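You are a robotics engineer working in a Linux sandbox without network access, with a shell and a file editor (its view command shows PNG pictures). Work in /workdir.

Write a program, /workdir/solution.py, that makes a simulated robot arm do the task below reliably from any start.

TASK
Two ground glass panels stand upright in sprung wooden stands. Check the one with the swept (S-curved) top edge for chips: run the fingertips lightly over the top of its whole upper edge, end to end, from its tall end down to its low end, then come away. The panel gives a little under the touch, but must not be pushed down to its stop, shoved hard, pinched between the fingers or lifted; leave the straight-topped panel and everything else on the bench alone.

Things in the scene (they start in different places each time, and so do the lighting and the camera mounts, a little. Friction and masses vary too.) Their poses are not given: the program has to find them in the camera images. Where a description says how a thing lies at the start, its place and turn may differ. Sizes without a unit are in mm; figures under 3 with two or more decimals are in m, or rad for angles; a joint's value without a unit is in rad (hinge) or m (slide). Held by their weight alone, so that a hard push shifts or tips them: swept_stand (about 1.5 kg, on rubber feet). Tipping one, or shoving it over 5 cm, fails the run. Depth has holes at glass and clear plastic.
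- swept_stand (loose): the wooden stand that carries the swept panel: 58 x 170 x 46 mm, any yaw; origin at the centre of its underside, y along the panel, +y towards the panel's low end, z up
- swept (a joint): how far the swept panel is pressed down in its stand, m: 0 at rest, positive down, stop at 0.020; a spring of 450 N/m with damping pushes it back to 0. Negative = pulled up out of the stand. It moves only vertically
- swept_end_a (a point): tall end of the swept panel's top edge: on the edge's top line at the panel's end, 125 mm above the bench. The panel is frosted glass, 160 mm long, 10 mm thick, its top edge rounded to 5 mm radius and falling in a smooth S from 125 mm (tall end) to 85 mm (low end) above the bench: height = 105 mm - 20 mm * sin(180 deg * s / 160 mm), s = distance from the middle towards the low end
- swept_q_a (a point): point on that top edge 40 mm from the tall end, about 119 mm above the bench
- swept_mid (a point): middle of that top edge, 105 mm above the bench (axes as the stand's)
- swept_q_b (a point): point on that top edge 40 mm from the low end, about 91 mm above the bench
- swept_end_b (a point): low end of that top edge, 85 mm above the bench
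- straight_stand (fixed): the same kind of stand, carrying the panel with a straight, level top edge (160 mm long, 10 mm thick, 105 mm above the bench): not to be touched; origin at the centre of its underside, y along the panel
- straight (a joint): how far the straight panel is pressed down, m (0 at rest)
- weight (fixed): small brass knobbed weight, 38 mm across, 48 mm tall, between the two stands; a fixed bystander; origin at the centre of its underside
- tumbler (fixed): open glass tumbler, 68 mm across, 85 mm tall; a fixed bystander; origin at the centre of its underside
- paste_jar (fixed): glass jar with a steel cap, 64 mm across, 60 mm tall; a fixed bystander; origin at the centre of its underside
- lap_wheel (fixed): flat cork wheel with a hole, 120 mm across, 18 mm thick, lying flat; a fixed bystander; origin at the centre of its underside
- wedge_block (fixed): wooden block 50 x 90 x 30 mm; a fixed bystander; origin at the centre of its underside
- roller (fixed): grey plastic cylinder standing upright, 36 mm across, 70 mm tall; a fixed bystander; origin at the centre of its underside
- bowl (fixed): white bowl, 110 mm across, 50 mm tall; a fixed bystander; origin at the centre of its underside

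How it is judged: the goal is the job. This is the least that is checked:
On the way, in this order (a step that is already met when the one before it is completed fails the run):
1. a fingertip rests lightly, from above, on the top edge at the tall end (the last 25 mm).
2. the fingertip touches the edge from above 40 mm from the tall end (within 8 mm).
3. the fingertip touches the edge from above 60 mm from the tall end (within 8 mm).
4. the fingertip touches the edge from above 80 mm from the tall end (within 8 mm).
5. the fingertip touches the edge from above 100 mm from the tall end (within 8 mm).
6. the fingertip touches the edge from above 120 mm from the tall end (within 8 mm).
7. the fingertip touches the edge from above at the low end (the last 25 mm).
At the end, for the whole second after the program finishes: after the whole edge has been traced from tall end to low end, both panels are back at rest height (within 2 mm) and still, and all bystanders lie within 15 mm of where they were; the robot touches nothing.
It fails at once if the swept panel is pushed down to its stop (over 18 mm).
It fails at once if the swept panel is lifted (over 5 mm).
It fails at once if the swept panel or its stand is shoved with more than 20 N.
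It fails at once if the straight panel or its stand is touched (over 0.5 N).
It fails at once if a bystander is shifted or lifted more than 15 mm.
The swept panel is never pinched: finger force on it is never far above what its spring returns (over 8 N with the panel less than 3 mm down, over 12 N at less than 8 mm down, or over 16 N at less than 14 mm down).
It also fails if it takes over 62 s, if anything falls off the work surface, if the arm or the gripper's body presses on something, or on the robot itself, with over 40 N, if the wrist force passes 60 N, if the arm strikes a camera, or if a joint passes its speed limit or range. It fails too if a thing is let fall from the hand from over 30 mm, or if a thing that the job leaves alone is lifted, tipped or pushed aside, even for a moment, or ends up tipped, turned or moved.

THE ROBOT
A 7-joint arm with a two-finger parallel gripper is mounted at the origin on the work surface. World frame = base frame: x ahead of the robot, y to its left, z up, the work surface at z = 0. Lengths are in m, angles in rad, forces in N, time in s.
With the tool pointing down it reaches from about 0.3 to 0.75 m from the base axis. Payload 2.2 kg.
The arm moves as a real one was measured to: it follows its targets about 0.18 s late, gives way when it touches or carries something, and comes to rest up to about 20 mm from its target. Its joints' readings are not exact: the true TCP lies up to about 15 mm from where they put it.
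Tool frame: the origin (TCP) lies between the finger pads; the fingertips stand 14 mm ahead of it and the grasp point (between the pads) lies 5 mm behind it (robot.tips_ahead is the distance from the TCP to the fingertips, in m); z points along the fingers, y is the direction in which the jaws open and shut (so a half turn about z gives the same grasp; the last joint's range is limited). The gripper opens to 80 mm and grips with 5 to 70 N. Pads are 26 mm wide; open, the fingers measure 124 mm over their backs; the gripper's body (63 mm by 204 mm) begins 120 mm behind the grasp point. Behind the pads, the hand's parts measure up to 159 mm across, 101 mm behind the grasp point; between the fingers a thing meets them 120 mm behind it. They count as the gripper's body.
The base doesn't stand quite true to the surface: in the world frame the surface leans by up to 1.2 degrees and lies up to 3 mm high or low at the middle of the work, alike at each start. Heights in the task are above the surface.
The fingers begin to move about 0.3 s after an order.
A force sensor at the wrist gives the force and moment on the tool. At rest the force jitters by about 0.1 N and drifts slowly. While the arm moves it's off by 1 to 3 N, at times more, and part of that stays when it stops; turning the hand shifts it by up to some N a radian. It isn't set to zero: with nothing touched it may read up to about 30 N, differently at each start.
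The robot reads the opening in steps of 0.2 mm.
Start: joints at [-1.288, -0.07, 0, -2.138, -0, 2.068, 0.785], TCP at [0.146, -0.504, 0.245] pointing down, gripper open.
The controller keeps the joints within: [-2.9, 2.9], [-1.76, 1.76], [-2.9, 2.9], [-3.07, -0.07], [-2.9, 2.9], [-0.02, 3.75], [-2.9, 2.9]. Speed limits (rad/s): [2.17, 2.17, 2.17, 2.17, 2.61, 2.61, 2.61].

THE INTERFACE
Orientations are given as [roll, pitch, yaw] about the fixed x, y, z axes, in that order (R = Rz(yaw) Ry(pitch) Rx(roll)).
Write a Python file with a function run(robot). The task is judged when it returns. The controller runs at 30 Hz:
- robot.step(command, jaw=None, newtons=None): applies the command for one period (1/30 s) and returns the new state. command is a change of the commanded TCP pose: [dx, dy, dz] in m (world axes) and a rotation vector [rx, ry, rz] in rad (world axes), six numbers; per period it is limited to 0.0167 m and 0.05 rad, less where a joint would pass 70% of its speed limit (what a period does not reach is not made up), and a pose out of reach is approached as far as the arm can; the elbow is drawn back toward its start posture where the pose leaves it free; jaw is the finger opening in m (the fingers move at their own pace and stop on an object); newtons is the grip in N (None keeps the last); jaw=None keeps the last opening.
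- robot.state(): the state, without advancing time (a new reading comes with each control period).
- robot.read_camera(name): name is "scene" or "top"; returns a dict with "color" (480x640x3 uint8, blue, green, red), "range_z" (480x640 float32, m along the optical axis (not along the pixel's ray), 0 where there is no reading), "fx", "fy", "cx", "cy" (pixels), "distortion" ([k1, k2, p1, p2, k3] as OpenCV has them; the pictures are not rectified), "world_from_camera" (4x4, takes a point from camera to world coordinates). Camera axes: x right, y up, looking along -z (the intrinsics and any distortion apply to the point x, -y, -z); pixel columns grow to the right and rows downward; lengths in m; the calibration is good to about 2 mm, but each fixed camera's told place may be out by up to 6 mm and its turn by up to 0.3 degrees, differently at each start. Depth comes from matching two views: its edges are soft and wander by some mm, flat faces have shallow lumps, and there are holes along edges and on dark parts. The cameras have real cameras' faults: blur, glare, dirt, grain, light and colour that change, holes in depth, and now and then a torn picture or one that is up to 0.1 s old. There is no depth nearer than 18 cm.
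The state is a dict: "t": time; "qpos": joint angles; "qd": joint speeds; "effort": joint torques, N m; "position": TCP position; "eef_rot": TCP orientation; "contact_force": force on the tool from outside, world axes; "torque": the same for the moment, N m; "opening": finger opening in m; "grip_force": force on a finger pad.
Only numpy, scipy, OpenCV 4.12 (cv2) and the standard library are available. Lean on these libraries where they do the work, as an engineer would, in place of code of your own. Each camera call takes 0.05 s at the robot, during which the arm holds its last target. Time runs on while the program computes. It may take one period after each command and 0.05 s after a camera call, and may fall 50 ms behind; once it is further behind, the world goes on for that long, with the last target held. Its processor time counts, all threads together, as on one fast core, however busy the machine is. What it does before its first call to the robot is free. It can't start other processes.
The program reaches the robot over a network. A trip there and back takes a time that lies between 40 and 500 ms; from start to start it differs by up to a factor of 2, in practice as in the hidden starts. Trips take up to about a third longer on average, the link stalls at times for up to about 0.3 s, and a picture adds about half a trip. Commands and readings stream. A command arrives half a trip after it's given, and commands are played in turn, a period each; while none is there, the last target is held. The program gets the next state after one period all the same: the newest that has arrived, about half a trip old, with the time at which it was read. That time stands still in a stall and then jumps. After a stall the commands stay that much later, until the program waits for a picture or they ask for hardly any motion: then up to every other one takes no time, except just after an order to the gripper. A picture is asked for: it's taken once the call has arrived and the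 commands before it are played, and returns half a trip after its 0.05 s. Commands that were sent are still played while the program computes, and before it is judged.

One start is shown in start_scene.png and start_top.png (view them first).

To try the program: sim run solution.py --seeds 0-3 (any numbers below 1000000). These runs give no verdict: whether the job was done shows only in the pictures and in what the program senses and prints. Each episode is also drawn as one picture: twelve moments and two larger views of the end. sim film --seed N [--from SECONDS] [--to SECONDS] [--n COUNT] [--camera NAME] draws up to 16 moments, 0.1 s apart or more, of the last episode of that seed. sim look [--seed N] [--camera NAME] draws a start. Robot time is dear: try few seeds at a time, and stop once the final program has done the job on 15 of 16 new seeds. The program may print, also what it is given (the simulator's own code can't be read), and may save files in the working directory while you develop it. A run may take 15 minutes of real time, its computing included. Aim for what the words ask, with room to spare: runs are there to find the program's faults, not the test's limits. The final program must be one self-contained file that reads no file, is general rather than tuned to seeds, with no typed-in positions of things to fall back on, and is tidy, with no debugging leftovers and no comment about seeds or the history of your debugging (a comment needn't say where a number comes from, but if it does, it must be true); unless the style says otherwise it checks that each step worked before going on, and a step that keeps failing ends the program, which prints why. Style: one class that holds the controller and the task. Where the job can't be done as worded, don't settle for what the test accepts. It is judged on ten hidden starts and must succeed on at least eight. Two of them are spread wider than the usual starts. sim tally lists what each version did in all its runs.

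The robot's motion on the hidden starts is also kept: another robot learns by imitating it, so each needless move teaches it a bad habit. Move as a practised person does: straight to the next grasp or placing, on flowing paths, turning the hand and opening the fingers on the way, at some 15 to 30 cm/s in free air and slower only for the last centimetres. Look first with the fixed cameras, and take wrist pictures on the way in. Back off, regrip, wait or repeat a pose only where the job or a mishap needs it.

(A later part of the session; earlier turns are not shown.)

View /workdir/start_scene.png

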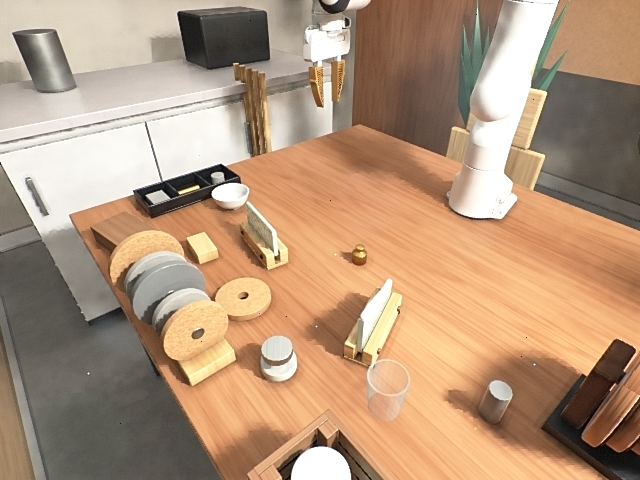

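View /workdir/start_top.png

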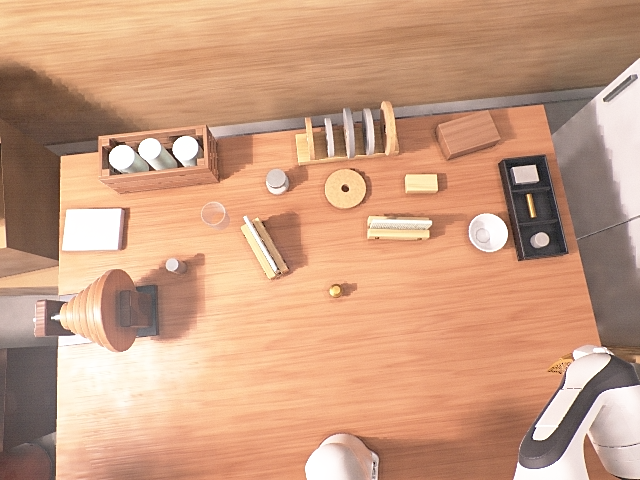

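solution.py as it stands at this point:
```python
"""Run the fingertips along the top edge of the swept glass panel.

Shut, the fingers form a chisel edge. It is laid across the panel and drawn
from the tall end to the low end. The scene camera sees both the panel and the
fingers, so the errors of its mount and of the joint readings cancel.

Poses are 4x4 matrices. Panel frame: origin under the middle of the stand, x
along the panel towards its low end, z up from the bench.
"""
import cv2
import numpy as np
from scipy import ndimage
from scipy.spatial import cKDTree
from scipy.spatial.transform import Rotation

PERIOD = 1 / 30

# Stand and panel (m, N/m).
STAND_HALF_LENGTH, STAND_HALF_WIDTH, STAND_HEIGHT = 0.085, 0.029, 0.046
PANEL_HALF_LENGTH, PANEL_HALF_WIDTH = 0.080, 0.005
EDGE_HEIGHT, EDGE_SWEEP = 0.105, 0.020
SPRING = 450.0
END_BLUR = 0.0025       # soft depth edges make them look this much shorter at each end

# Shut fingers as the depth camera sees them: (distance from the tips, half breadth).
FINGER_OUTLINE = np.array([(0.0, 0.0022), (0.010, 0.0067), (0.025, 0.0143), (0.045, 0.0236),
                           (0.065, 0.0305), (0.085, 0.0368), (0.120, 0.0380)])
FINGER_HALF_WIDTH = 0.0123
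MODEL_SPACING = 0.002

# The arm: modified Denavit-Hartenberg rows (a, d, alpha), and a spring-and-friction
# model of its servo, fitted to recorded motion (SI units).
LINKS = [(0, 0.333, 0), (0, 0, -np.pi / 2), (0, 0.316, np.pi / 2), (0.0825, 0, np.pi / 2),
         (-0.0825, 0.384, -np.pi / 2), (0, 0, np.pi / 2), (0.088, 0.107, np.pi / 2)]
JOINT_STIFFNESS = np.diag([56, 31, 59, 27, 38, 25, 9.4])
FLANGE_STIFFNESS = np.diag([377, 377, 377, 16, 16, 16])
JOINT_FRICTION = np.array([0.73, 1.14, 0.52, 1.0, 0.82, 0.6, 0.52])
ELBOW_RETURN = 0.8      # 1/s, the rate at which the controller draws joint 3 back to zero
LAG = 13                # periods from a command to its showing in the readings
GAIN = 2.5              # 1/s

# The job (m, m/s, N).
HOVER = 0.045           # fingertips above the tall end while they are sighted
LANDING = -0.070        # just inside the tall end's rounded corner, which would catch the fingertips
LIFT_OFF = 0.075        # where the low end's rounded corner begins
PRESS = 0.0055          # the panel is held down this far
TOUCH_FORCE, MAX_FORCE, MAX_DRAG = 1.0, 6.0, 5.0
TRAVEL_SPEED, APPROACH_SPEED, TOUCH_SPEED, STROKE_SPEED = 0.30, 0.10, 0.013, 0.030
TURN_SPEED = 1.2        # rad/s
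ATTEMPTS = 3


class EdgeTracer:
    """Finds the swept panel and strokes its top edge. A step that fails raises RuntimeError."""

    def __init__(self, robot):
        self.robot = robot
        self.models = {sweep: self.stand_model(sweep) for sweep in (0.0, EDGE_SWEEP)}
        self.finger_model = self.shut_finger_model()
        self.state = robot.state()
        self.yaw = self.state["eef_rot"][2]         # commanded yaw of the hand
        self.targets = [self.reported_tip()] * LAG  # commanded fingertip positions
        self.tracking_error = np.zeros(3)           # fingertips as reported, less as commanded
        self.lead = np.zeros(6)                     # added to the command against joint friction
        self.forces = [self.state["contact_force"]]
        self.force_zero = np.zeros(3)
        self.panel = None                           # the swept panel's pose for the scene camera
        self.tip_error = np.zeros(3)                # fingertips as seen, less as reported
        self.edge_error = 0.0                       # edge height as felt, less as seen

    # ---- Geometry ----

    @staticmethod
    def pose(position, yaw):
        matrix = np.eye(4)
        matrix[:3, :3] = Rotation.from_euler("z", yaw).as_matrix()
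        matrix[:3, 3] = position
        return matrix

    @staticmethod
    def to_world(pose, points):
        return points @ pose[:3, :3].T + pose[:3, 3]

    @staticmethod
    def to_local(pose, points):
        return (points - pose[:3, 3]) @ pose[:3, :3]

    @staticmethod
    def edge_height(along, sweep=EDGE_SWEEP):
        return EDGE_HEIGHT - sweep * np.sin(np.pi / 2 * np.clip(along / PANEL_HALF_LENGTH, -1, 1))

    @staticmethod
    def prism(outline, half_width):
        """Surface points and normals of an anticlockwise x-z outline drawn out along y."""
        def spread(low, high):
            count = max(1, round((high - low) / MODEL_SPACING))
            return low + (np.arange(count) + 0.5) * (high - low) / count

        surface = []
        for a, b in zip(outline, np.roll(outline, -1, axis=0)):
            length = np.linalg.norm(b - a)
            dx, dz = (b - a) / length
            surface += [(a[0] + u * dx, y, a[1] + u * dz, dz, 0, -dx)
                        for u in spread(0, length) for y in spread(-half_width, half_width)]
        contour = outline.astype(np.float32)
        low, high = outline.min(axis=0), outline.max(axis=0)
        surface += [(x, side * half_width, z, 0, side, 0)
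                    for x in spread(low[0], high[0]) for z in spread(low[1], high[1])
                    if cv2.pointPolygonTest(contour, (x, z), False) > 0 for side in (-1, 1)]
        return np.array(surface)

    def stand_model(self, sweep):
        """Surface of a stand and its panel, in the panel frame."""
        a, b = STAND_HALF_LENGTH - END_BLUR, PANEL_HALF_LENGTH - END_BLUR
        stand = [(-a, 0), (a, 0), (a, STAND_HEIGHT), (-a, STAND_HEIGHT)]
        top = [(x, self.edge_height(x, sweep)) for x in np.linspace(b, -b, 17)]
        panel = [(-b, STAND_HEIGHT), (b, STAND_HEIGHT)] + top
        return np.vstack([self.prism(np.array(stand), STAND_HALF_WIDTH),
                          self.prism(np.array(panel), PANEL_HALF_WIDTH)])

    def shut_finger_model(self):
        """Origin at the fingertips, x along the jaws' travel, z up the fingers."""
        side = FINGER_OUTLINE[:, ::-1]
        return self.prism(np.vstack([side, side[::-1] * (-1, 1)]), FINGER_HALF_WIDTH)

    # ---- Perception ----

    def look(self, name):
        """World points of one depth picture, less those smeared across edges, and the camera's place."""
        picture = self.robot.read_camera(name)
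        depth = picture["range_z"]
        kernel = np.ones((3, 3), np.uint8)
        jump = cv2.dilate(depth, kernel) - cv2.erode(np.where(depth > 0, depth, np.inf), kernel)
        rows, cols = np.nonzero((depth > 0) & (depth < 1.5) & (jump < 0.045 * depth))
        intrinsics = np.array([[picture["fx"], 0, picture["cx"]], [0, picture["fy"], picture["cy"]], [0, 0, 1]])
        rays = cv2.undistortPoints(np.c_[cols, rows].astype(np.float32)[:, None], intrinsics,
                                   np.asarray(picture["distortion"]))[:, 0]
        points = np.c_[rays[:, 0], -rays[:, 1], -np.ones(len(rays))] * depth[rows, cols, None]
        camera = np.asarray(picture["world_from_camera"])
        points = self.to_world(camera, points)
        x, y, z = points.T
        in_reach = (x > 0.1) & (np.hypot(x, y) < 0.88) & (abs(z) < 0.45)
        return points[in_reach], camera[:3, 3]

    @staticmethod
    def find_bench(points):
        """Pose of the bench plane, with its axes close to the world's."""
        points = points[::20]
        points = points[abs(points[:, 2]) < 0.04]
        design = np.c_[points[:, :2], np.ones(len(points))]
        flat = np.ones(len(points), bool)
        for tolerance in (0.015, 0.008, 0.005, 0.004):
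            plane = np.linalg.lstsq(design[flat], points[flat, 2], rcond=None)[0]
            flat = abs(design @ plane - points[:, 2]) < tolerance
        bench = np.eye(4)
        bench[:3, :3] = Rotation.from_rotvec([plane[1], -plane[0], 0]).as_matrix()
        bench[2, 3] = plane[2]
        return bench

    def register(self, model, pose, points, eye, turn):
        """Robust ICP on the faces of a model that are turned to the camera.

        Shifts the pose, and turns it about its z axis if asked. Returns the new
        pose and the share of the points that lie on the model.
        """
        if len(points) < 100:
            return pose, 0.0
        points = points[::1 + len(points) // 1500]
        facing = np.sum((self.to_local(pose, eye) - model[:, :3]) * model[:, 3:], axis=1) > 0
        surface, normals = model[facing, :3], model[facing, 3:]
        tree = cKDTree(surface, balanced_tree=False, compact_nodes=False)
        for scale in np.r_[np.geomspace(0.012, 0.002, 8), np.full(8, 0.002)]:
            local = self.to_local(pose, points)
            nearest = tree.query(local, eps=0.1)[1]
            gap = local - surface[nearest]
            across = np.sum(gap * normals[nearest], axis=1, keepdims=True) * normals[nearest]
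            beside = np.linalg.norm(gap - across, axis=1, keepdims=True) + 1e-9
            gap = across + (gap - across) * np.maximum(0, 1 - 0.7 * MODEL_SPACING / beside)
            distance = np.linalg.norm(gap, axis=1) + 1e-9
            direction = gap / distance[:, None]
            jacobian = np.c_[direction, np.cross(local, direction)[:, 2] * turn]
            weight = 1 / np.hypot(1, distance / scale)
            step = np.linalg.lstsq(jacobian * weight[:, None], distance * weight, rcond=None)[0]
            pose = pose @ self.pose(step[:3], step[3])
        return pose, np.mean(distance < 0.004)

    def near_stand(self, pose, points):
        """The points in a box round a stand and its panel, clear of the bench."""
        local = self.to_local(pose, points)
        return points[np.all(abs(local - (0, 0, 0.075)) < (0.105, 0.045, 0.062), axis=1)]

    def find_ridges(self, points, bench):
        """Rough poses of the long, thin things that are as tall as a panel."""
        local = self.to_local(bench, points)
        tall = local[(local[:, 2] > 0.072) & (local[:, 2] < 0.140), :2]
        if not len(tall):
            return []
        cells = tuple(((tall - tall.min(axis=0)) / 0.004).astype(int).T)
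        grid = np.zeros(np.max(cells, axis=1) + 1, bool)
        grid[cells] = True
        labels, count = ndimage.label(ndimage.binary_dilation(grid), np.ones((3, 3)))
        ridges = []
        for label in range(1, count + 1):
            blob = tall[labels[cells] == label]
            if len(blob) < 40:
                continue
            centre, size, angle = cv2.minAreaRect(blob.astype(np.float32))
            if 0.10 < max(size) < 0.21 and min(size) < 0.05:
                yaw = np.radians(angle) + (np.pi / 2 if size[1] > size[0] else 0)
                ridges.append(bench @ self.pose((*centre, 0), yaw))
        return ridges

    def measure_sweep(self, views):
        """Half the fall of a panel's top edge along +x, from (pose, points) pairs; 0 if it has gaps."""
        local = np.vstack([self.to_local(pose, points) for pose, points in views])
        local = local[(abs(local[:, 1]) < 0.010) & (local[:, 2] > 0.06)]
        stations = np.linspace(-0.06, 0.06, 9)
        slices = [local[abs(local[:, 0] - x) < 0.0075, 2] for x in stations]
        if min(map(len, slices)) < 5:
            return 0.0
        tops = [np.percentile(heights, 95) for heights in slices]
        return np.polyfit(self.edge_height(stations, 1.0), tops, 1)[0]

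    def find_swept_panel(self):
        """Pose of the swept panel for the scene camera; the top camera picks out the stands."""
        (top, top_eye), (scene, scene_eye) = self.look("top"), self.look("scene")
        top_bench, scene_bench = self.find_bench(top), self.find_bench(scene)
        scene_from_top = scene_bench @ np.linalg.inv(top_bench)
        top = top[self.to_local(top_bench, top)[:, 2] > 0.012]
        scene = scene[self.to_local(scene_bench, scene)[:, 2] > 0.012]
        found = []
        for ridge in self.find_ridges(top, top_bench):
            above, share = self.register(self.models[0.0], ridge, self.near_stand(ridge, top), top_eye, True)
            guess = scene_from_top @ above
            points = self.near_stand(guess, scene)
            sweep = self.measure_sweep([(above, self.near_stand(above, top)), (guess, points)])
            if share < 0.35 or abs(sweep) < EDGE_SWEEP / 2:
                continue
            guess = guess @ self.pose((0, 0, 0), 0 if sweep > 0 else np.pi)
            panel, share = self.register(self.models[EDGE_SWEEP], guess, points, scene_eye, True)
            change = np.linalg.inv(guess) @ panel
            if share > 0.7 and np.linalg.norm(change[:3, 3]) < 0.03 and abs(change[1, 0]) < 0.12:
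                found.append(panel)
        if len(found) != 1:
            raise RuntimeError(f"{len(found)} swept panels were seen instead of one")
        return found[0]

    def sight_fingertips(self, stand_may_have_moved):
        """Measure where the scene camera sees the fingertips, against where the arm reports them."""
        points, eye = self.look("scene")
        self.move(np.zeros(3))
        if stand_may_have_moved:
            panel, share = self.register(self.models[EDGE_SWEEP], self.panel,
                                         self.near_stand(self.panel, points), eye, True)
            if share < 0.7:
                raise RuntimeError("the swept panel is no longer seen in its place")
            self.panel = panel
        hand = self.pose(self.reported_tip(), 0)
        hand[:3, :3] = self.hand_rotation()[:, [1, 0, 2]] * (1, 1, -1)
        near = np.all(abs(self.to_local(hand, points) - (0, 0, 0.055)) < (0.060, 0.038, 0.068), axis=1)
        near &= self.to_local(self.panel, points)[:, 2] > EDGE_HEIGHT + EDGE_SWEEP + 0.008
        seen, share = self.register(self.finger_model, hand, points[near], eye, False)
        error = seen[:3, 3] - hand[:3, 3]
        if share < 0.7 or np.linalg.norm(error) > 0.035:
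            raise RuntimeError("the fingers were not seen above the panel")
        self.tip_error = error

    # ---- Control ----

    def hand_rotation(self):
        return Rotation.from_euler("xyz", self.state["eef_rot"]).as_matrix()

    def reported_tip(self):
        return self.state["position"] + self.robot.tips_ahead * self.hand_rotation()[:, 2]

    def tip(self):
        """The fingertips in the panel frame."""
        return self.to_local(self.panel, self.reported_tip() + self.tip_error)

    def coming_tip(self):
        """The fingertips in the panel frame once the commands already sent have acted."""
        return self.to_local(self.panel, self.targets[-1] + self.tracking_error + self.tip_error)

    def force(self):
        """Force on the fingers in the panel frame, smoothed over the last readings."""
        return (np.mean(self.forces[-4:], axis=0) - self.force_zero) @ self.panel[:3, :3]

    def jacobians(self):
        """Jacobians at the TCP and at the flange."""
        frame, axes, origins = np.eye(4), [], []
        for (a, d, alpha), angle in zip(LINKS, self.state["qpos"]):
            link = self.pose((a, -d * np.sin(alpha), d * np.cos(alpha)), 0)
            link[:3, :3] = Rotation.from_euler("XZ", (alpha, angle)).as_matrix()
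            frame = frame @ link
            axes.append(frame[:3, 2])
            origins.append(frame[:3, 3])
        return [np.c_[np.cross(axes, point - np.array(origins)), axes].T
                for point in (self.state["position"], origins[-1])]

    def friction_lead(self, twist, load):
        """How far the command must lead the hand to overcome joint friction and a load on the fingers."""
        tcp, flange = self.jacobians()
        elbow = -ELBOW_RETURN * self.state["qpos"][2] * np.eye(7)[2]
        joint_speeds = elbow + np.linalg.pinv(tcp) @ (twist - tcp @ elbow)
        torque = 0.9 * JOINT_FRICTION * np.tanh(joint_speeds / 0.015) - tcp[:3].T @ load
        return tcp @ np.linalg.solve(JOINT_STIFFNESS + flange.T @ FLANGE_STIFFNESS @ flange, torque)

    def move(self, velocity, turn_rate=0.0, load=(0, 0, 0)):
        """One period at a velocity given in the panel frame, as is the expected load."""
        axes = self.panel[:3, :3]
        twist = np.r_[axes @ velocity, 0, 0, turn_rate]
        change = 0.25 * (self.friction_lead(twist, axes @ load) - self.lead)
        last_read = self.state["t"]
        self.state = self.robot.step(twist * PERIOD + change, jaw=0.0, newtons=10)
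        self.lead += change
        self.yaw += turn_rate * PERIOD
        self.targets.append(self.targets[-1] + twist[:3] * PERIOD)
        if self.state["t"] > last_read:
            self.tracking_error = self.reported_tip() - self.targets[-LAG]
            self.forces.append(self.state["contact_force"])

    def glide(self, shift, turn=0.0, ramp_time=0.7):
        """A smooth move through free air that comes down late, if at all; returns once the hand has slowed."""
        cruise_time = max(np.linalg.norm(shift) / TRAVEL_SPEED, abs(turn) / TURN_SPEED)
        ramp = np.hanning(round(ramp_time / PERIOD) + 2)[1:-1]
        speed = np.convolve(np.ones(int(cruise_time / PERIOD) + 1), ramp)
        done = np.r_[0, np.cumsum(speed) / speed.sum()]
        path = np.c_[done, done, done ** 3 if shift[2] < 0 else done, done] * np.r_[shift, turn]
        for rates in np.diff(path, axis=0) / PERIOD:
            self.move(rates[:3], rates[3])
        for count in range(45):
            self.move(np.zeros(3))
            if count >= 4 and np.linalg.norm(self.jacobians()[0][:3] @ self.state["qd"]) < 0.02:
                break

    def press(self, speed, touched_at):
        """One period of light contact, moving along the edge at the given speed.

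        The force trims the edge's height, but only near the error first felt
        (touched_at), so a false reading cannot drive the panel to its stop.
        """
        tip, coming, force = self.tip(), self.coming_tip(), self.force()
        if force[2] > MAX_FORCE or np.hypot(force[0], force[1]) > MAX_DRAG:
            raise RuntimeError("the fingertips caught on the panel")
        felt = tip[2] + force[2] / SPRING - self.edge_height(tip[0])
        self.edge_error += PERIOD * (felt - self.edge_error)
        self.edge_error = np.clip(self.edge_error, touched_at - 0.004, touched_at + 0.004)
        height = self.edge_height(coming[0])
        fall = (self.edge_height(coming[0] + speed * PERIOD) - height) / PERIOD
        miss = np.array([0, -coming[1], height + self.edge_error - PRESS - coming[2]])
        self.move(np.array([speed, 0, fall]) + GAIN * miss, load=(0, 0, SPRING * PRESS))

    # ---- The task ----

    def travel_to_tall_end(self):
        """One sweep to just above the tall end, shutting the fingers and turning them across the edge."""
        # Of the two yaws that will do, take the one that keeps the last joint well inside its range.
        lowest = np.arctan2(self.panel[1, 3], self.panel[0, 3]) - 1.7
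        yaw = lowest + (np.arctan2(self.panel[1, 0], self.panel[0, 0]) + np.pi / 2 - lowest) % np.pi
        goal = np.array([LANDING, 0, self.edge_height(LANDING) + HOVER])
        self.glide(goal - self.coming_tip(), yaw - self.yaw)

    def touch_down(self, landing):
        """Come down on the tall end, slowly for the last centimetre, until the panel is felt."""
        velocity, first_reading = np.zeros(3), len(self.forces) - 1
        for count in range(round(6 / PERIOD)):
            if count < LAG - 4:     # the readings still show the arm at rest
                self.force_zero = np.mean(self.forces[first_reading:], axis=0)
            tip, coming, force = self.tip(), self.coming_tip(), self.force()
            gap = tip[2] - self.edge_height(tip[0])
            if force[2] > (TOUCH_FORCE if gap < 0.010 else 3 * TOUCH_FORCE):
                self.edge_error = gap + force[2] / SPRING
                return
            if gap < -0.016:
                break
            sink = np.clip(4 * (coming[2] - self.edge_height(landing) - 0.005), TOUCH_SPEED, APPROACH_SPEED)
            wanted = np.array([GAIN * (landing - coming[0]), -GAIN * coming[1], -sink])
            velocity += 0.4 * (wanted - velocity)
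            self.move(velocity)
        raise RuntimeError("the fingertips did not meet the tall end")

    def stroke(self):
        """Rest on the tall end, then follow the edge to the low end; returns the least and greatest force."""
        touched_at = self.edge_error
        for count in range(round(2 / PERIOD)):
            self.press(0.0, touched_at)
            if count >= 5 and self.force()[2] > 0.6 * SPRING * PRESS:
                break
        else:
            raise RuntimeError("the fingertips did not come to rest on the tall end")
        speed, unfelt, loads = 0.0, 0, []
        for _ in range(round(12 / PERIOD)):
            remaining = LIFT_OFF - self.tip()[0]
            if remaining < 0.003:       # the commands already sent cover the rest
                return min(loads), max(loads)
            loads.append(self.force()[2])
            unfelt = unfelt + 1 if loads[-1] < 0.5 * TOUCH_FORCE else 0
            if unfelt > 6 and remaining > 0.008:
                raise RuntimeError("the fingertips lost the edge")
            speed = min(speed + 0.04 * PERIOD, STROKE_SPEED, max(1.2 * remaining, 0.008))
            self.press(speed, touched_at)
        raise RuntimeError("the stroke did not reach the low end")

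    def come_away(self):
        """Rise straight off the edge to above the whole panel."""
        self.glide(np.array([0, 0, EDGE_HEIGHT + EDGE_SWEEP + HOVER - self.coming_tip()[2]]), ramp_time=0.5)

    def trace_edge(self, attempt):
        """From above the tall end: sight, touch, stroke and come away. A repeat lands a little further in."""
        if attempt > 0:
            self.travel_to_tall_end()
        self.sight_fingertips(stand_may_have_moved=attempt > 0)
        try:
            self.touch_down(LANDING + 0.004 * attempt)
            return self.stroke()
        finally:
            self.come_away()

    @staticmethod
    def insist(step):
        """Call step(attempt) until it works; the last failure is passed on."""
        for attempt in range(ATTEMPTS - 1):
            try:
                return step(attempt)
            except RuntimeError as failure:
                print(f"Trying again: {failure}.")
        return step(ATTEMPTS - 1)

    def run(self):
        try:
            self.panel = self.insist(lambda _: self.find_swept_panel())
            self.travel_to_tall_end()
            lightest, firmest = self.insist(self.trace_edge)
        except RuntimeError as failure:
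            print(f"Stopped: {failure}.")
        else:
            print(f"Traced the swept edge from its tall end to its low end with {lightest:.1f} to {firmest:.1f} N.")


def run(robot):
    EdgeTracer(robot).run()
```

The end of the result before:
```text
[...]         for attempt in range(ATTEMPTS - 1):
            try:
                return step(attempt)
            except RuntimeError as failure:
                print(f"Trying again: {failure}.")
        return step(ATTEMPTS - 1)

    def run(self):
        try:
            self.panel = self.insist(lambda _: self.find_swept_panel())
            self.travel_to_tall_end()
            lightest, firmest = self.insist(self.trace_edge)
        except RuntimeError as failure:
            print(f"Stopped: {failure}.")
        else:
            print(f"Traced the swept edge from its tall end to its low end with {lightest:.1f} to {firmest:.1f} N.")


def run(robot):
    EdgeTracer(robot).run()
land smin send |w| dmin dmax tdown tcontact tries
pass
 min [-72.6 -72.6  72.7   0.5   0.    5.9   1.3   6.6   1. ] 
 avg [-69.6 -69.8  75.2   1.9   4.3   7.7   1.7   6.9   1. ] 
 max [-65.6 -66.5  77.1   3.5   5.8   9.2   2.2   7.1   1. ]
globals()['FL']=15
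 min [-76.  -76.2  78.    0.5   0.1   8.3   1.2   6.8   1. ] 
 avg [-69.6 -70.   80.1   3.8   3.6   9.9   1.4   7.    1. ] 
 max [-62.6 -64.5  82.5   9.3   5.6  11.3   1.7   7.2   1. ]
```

```bash
cd /workdir; sed -i 's/of the joint readings cancel\./of the joint readings largely cancel./' solution.py; sim run solution.py --seeds 2000-2007
```

```text
seed 2000: ran (14.08 s, 0.07 s of it while the program computed)
  peaks (forces smoothed over 0.04 s; joint_speed as a share of its limit): {'wrist_N': 4.22, 'joint_speed': 0.31}
  printed:
    Traced the swept edge from its tall end to its low end with 1.6 to 3.4 N.
seed 2001: ran (15.1 s, 0.07 s of it while the program computed)
  peaks (forces smoothed over 0.04 s; joint_speed as a share of its limit): {'wrist_N': 3.48, 'joint_speed': 0.25}
  printed:
    Traced the swept edge from its tall end to its low end with 1.6 to 3.5 N.
seed 2002: ran (13.72 s, 0.08 s of it while the program computed)
  peaks (forces smoothed over 0.04 s; joint_speed as a share of its limit): {'wrist_N': 4.32, 'joint_speed': 0.48}
  printed:
    Traced the swept edge from its tall end to its low end with 1.8 to 3.6 N.
seed 2003: ran (13.66 s, 0.14 s of it while the program computed)
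  peaks (forces smoothed over 0.04 s; joint_speed as a share of its limit): {'wrist_N': 3.18, 'joint_speed': 0.25}
  printed:
    Traced the swept edge from its tall end to its low end with 1.5 to 3.2 N.
seed 2004: ran (13.45 s, 0.12 s of it while the program computed)
  peaks (forces smoothed over 0.04 s; joint_speed as a share of its limit): {'wrist_N': 4.13, 'joint_speed': 0.44}
  printed:
    Traced the swept edge from its tall end to its low end with 1.5 to 3.4 N.
seed 2005: ran (14.83 s, 0.07 s of it while the program computed)
  peaks (forces smoothed over 0.04 s; joint_speed as a share of its limit): {'wrist_N': 4.09, 'joint_speed': 0.36}
  printed:
    Traced the swept edge from its tall end to its low end with 1.5 to 3.5 N.
seed 2006: ran (14.86 s, 0.08 s of it while the program computed)
  peaks (forces smoothed over 0.04 s; joint_speed as a share of its limit): {'wrist_N': 5.14, 'joint_speed': 0.35}
  printed:
    Traced the swept edge from its tall end to its low end with 1.5 to 3.9 N.
seed 2007: ran (13.77 s, 0.07 s of it while the program computed)
  peaks (forces smoothed over 0.04 s; joint_speed as a share of its limit): {'wrist_N': 3.97, 'joint_speed': 0.27}
  printed:
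    Traced the swept edge from its tall end to its low end with 1.6 to 3.1 N.
seed 2000 drawn, picture: /workdir/pics/film_75_2000.png
seed 2001 drawn, picture: /workdir/pics/film_75_2001.png
seed 2002 drawn, picture: /workdir/pics/film_75_2002.png
seed 2003 drawn, picture: /workdir/pics/film_75_2003.png
seed 2004 drawn, picture: /workdir/pics/film_75_2004.png
seed 2005 drawn, picture: /workdir/pics/film_75_2005.png
seed 2006 drawn, picture: /workdir/pics/film_75_2006.png
seed 2007 drawn, picture: /workdir/pics/film_75_2007.png
8 run
```

```bash
cd /workdir; sim run solution.py --seeds 2008-2015 | grep -v drawn; cat > sheet.py <<'E'
import cv2,glob,numpy as np
for n,ss in(('a',range(2000,2008)),('b',range(2008,2016))):
    rows=[]
    for s in ss:
        im=cv2.imread(glob.glob(f'pics/film_*_{s}.png')[-1]);T=lambda i:im[i//4*225:i//4*225+225,i%4*300:i%4*300+300]
        rows.append(np.hstack([cv2.resize(T(i)[25:175,45:255],None,fx=1.45,fy=1.45,interpolation=cv2.INTER_CUBIC) for i in(0,5,7,9,10,11)]))
    cv2.imwrite(f'pics/{n}.png',np.vstack(rows))
E
python3 sheet.py; sim film --seed 2006 --from 5.5 --to 14 --n 12
```

View /workdir/pics/a.png

View /workdir/pics/b.png

```text
seed 2008: ran (14.03 s, 0.07 s of it while the program computed)
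  peaks (forces smoothed over 0.04 s; joint_speed as a share of its limit): {'wrist_N': 3.8, 'joint_speed': 0.26}
  printed:
    Traced the swept edge from its tall end to its low end with 1.7 to 3.3 N.
seed 2009: ran (14.51 s, 0.07 s of it while the program computed)
  peaks (forces smoothed over 0.04 s; joint_speed as a share of its limit): {'wrist_N': 4.72, 'joint_speed': 0.28}
  printed:
    Traced the swept edge from its tall end to its low end with 1.8 to 4.1 N.
seed 2010: ran (15.12 s, 0.1 s of it while the program computed)
  peaks (forces smoothed over 0.04 s; joint_speed as a share of its limit): {'wrist_N': 4.4, 'joint_speed': 0.29}
  printed:
    Traced the swept edge from its tall end to its low end with 1.7 to 3.7 N.
seed 2011: ran (13.4 s, 0.09 s of it while the program computed)
  peaks (forces smoothed over 0.04 s; joint_speed as a share of its limit): {'wrist_N': 4.67, 'joint_speed': 0.33}
  printed:
    Traced the swept edge from its tall end to its low end with 1.8 to 3.9 N.
seed 2012: ran (14.54 s, 0.09 s of it while the program computed)
  peaks (forces smoothed over 0.04 s; joint_speed as a share of its limit): {'wrist_N': 4.19, 'joint_speed': 0.35}
  printed:
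    Traced the swept edge from its tall end to its low end with 1.7 to 3.5 N.
seed 2013: ran (14.08 s, 0.07 s of it while the program computed)
  peaks (forces smoothed over 0.04 s; joint_speed as a share of its limit): {'wrist_N': 2.91, 'joint_speed': 0.26}
  printed:
    Traced the swept edge from its tall end to its low end with 1.5 to 2.9 N.
seed 2014: ran (15.76 s, 0.12 s of it while the program computed)
  peaks (forces smoothed over 0.04 s; joint_speed as a share of its limit): {'wrist_N': 4.06, 'joint_speed': 0.33}
  printed:
    Traced the swept edge from its tall end to its low end with 1.7 to 3.2 N.
seed 2015: ran (14.02 s, 0.07 s of it while the program computed)
  peaks (forces smoothed over 0.04 s; joint_speed as a share of its limit): {'wrist_N': 3.38, 'joint_speed': 0.24}
  printed:
    Traced the swept edge from its tall end to its low end with 1.5 to 3.3 N.
8 run
picture: /workdir/pics/part_0_2006.png
```

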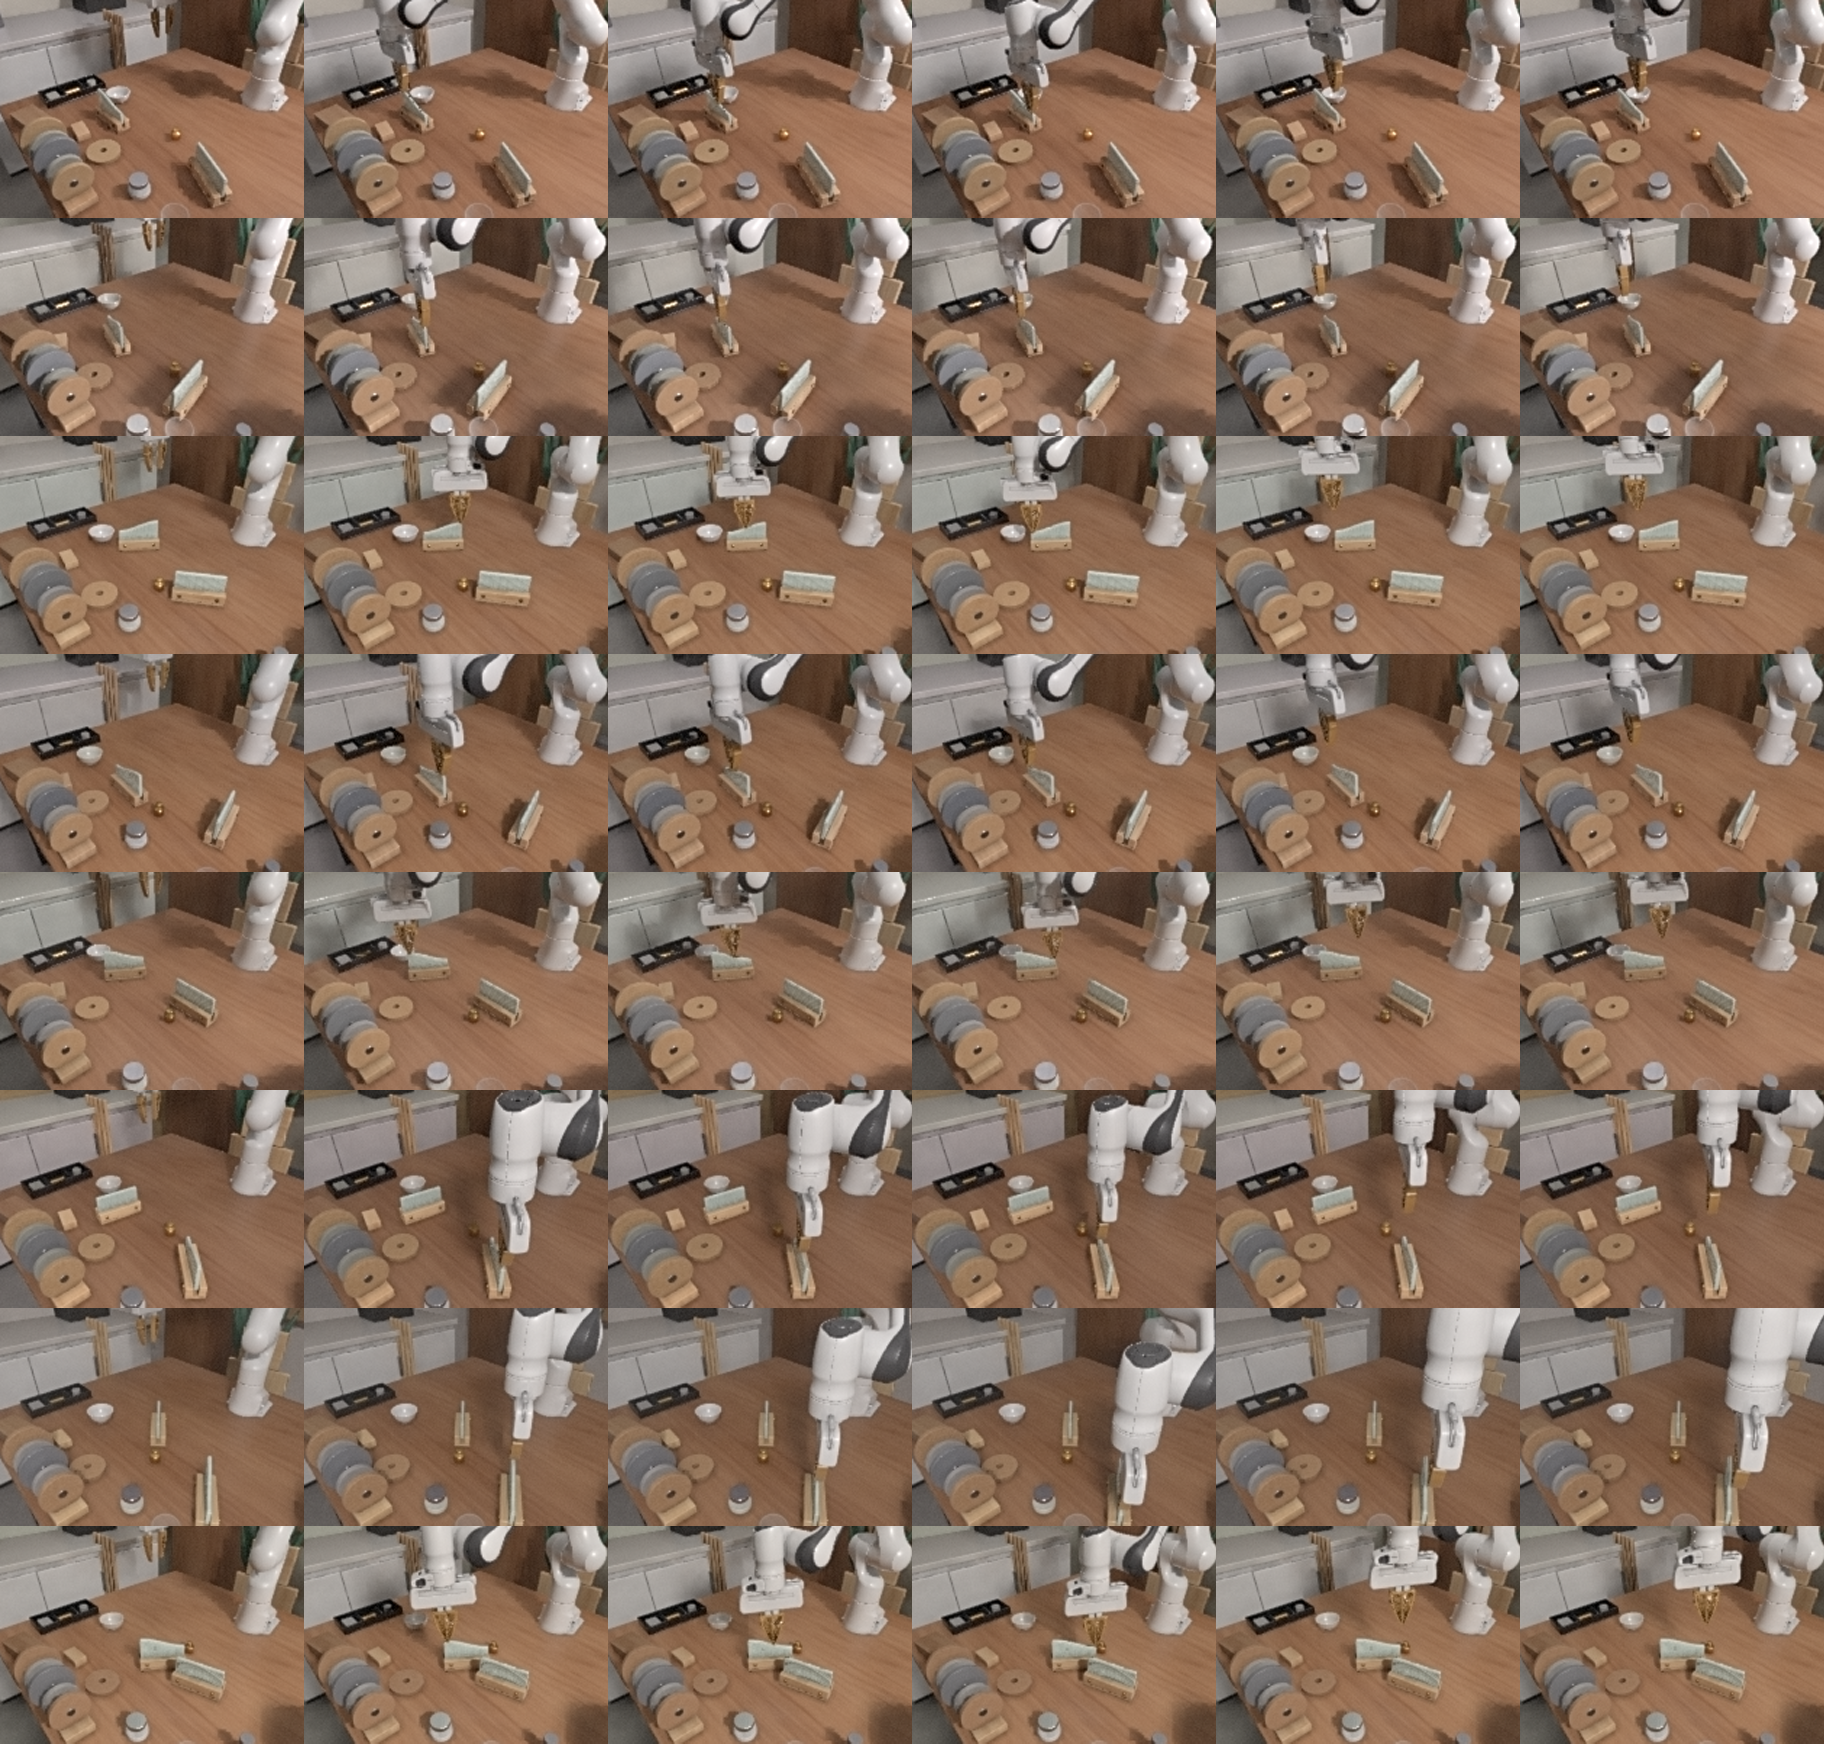

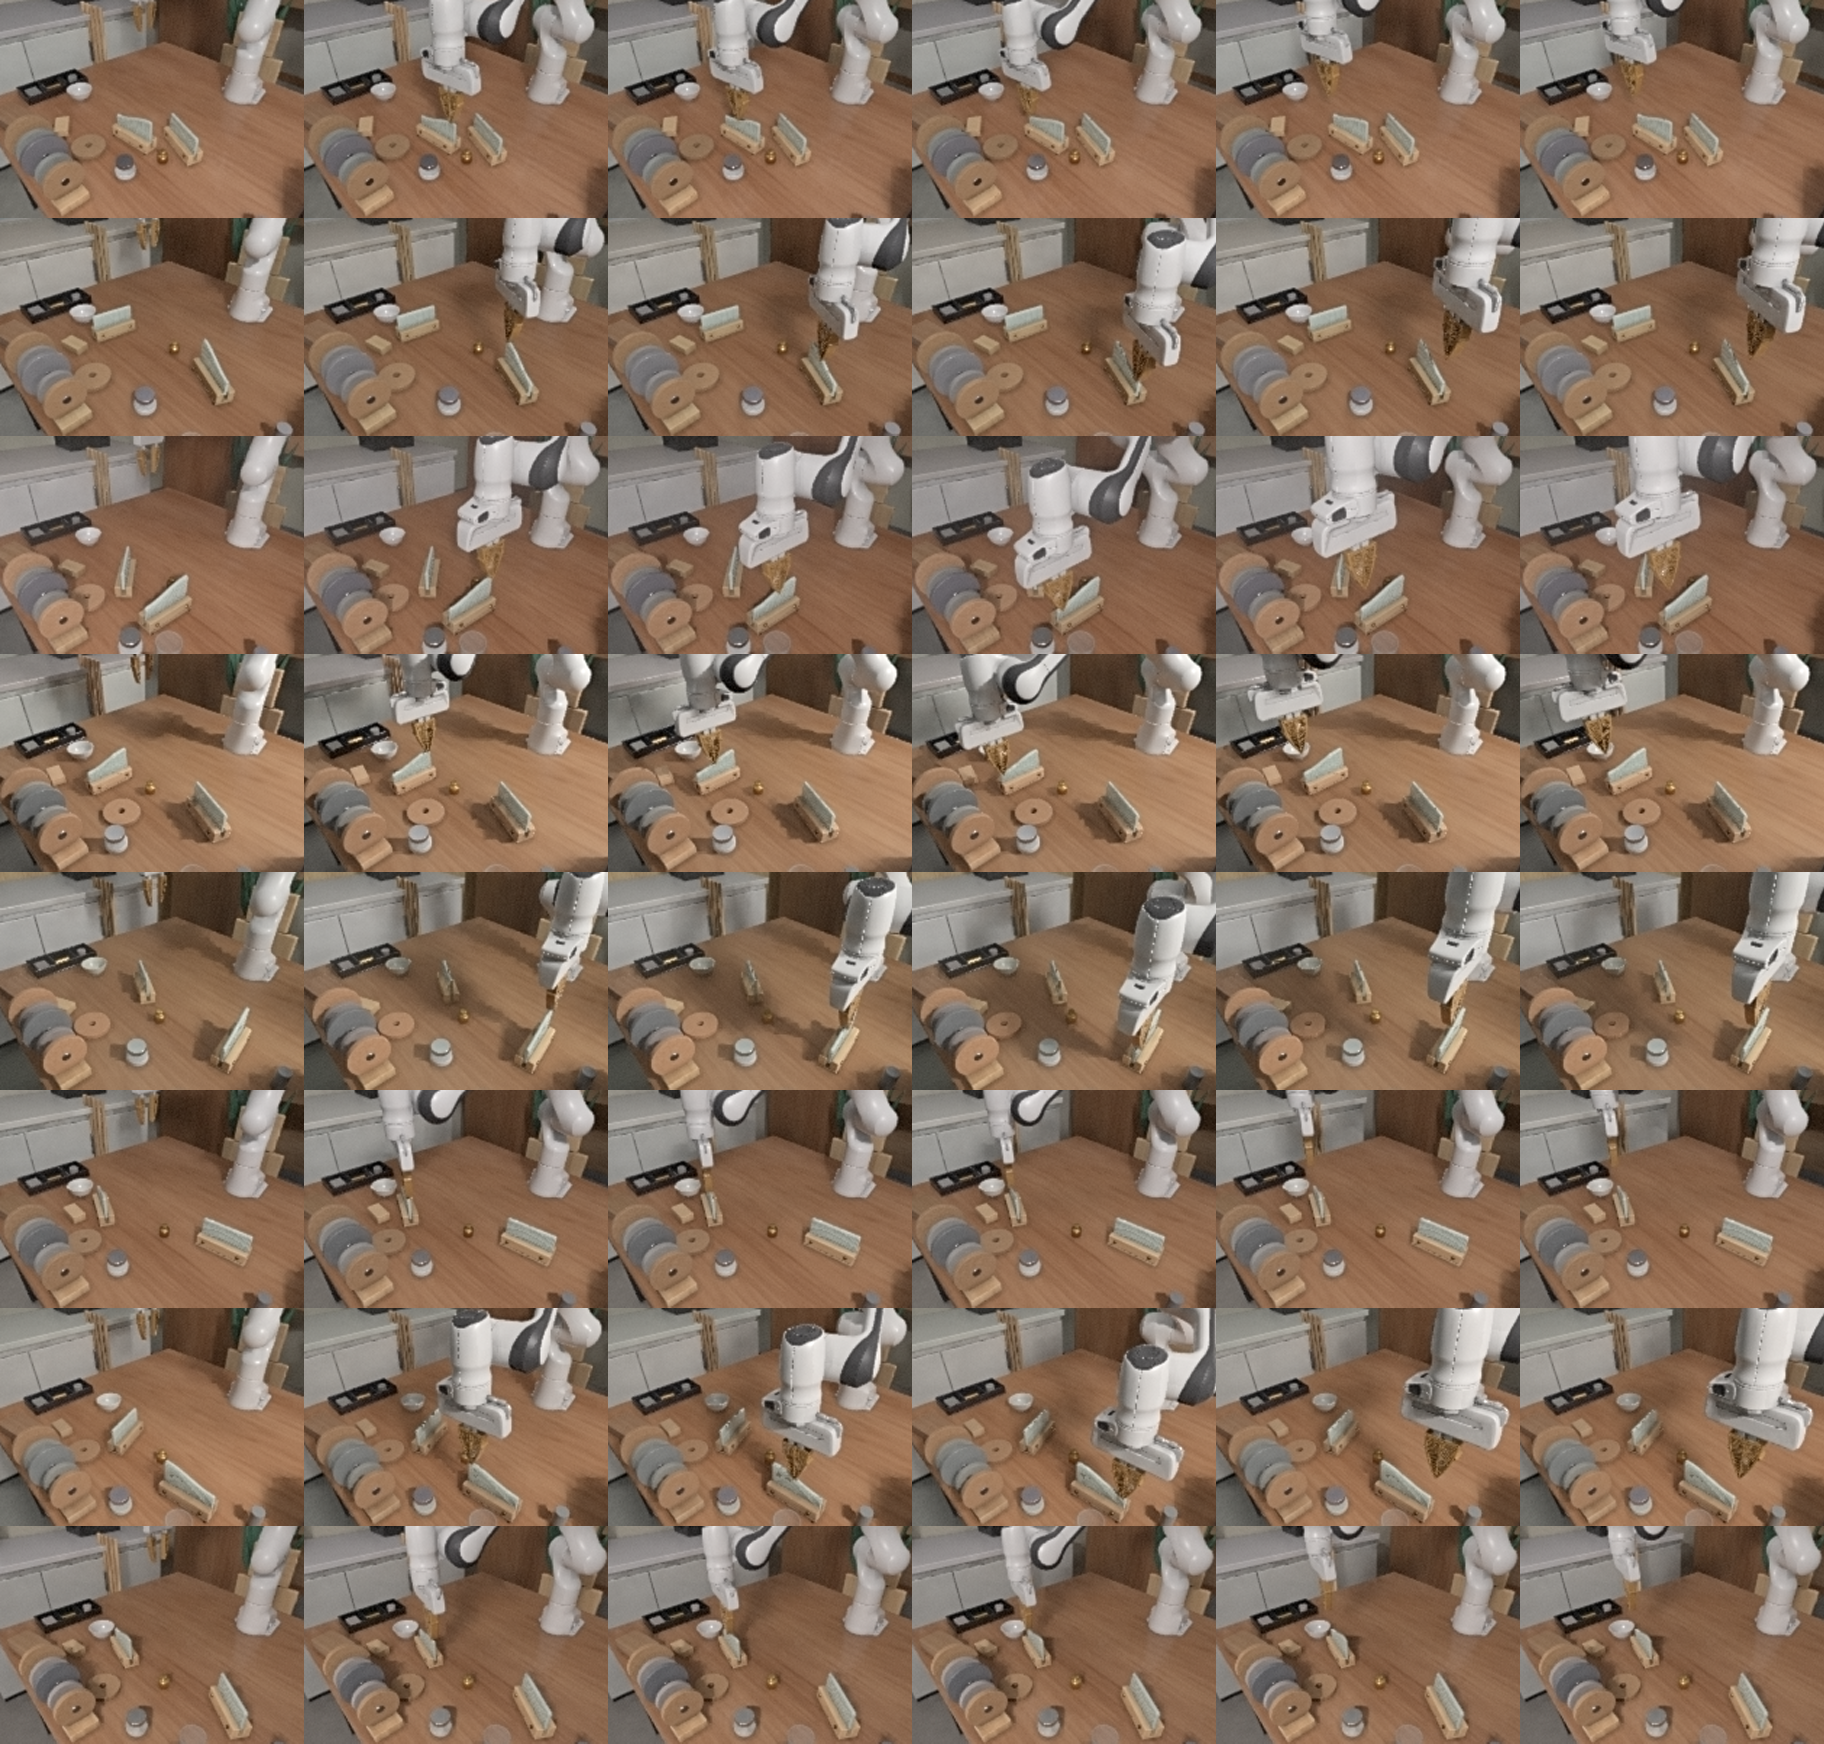

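```bash
cd /workdir; sim tally | cut -c1-220 | tail -30; mkdir -p dev; for f in *.py *.sh *.npy; do [ $f = solution.py ] || mv $f dev/; done; mv data hand logs dev/; ls
```

```text
version 1, cap.py: 8 runs, on seeds 0-7; peak wrist force 0 N, highest fall 0 mm
version 2, ex1.py: 2 runs, on seeds 0-1; peak wrist force 1 N, highest fall 0 mm
version 3, dev.py: 4 runs, on seeds 0-3; peak wrist force 15 N, highest fall 0 mm
version 4, dev.py: 6 runs, on seeds 0-5; peak wrist force 5 N, highest fall 0 mm
version 5, cap.py: 40 runs, on seeds 100-139; peak wrist force 0 N, highest fall 0 mm
version 6, snag.py: 1 runs, on seeds 2; peak wrist force 8 N, highest fall 0 mm
version 7, dev.py: 6 runs, on seeds 100-105; peak wrist force 5 N, highest fall 0 mm
version 8, solution.py as it stands: 16 runs, on seeds 2000-2015; peak wrist force 5 N, highest fall 0 mm
dev
pics
solution.py
start_scene.png
start_top.png
```

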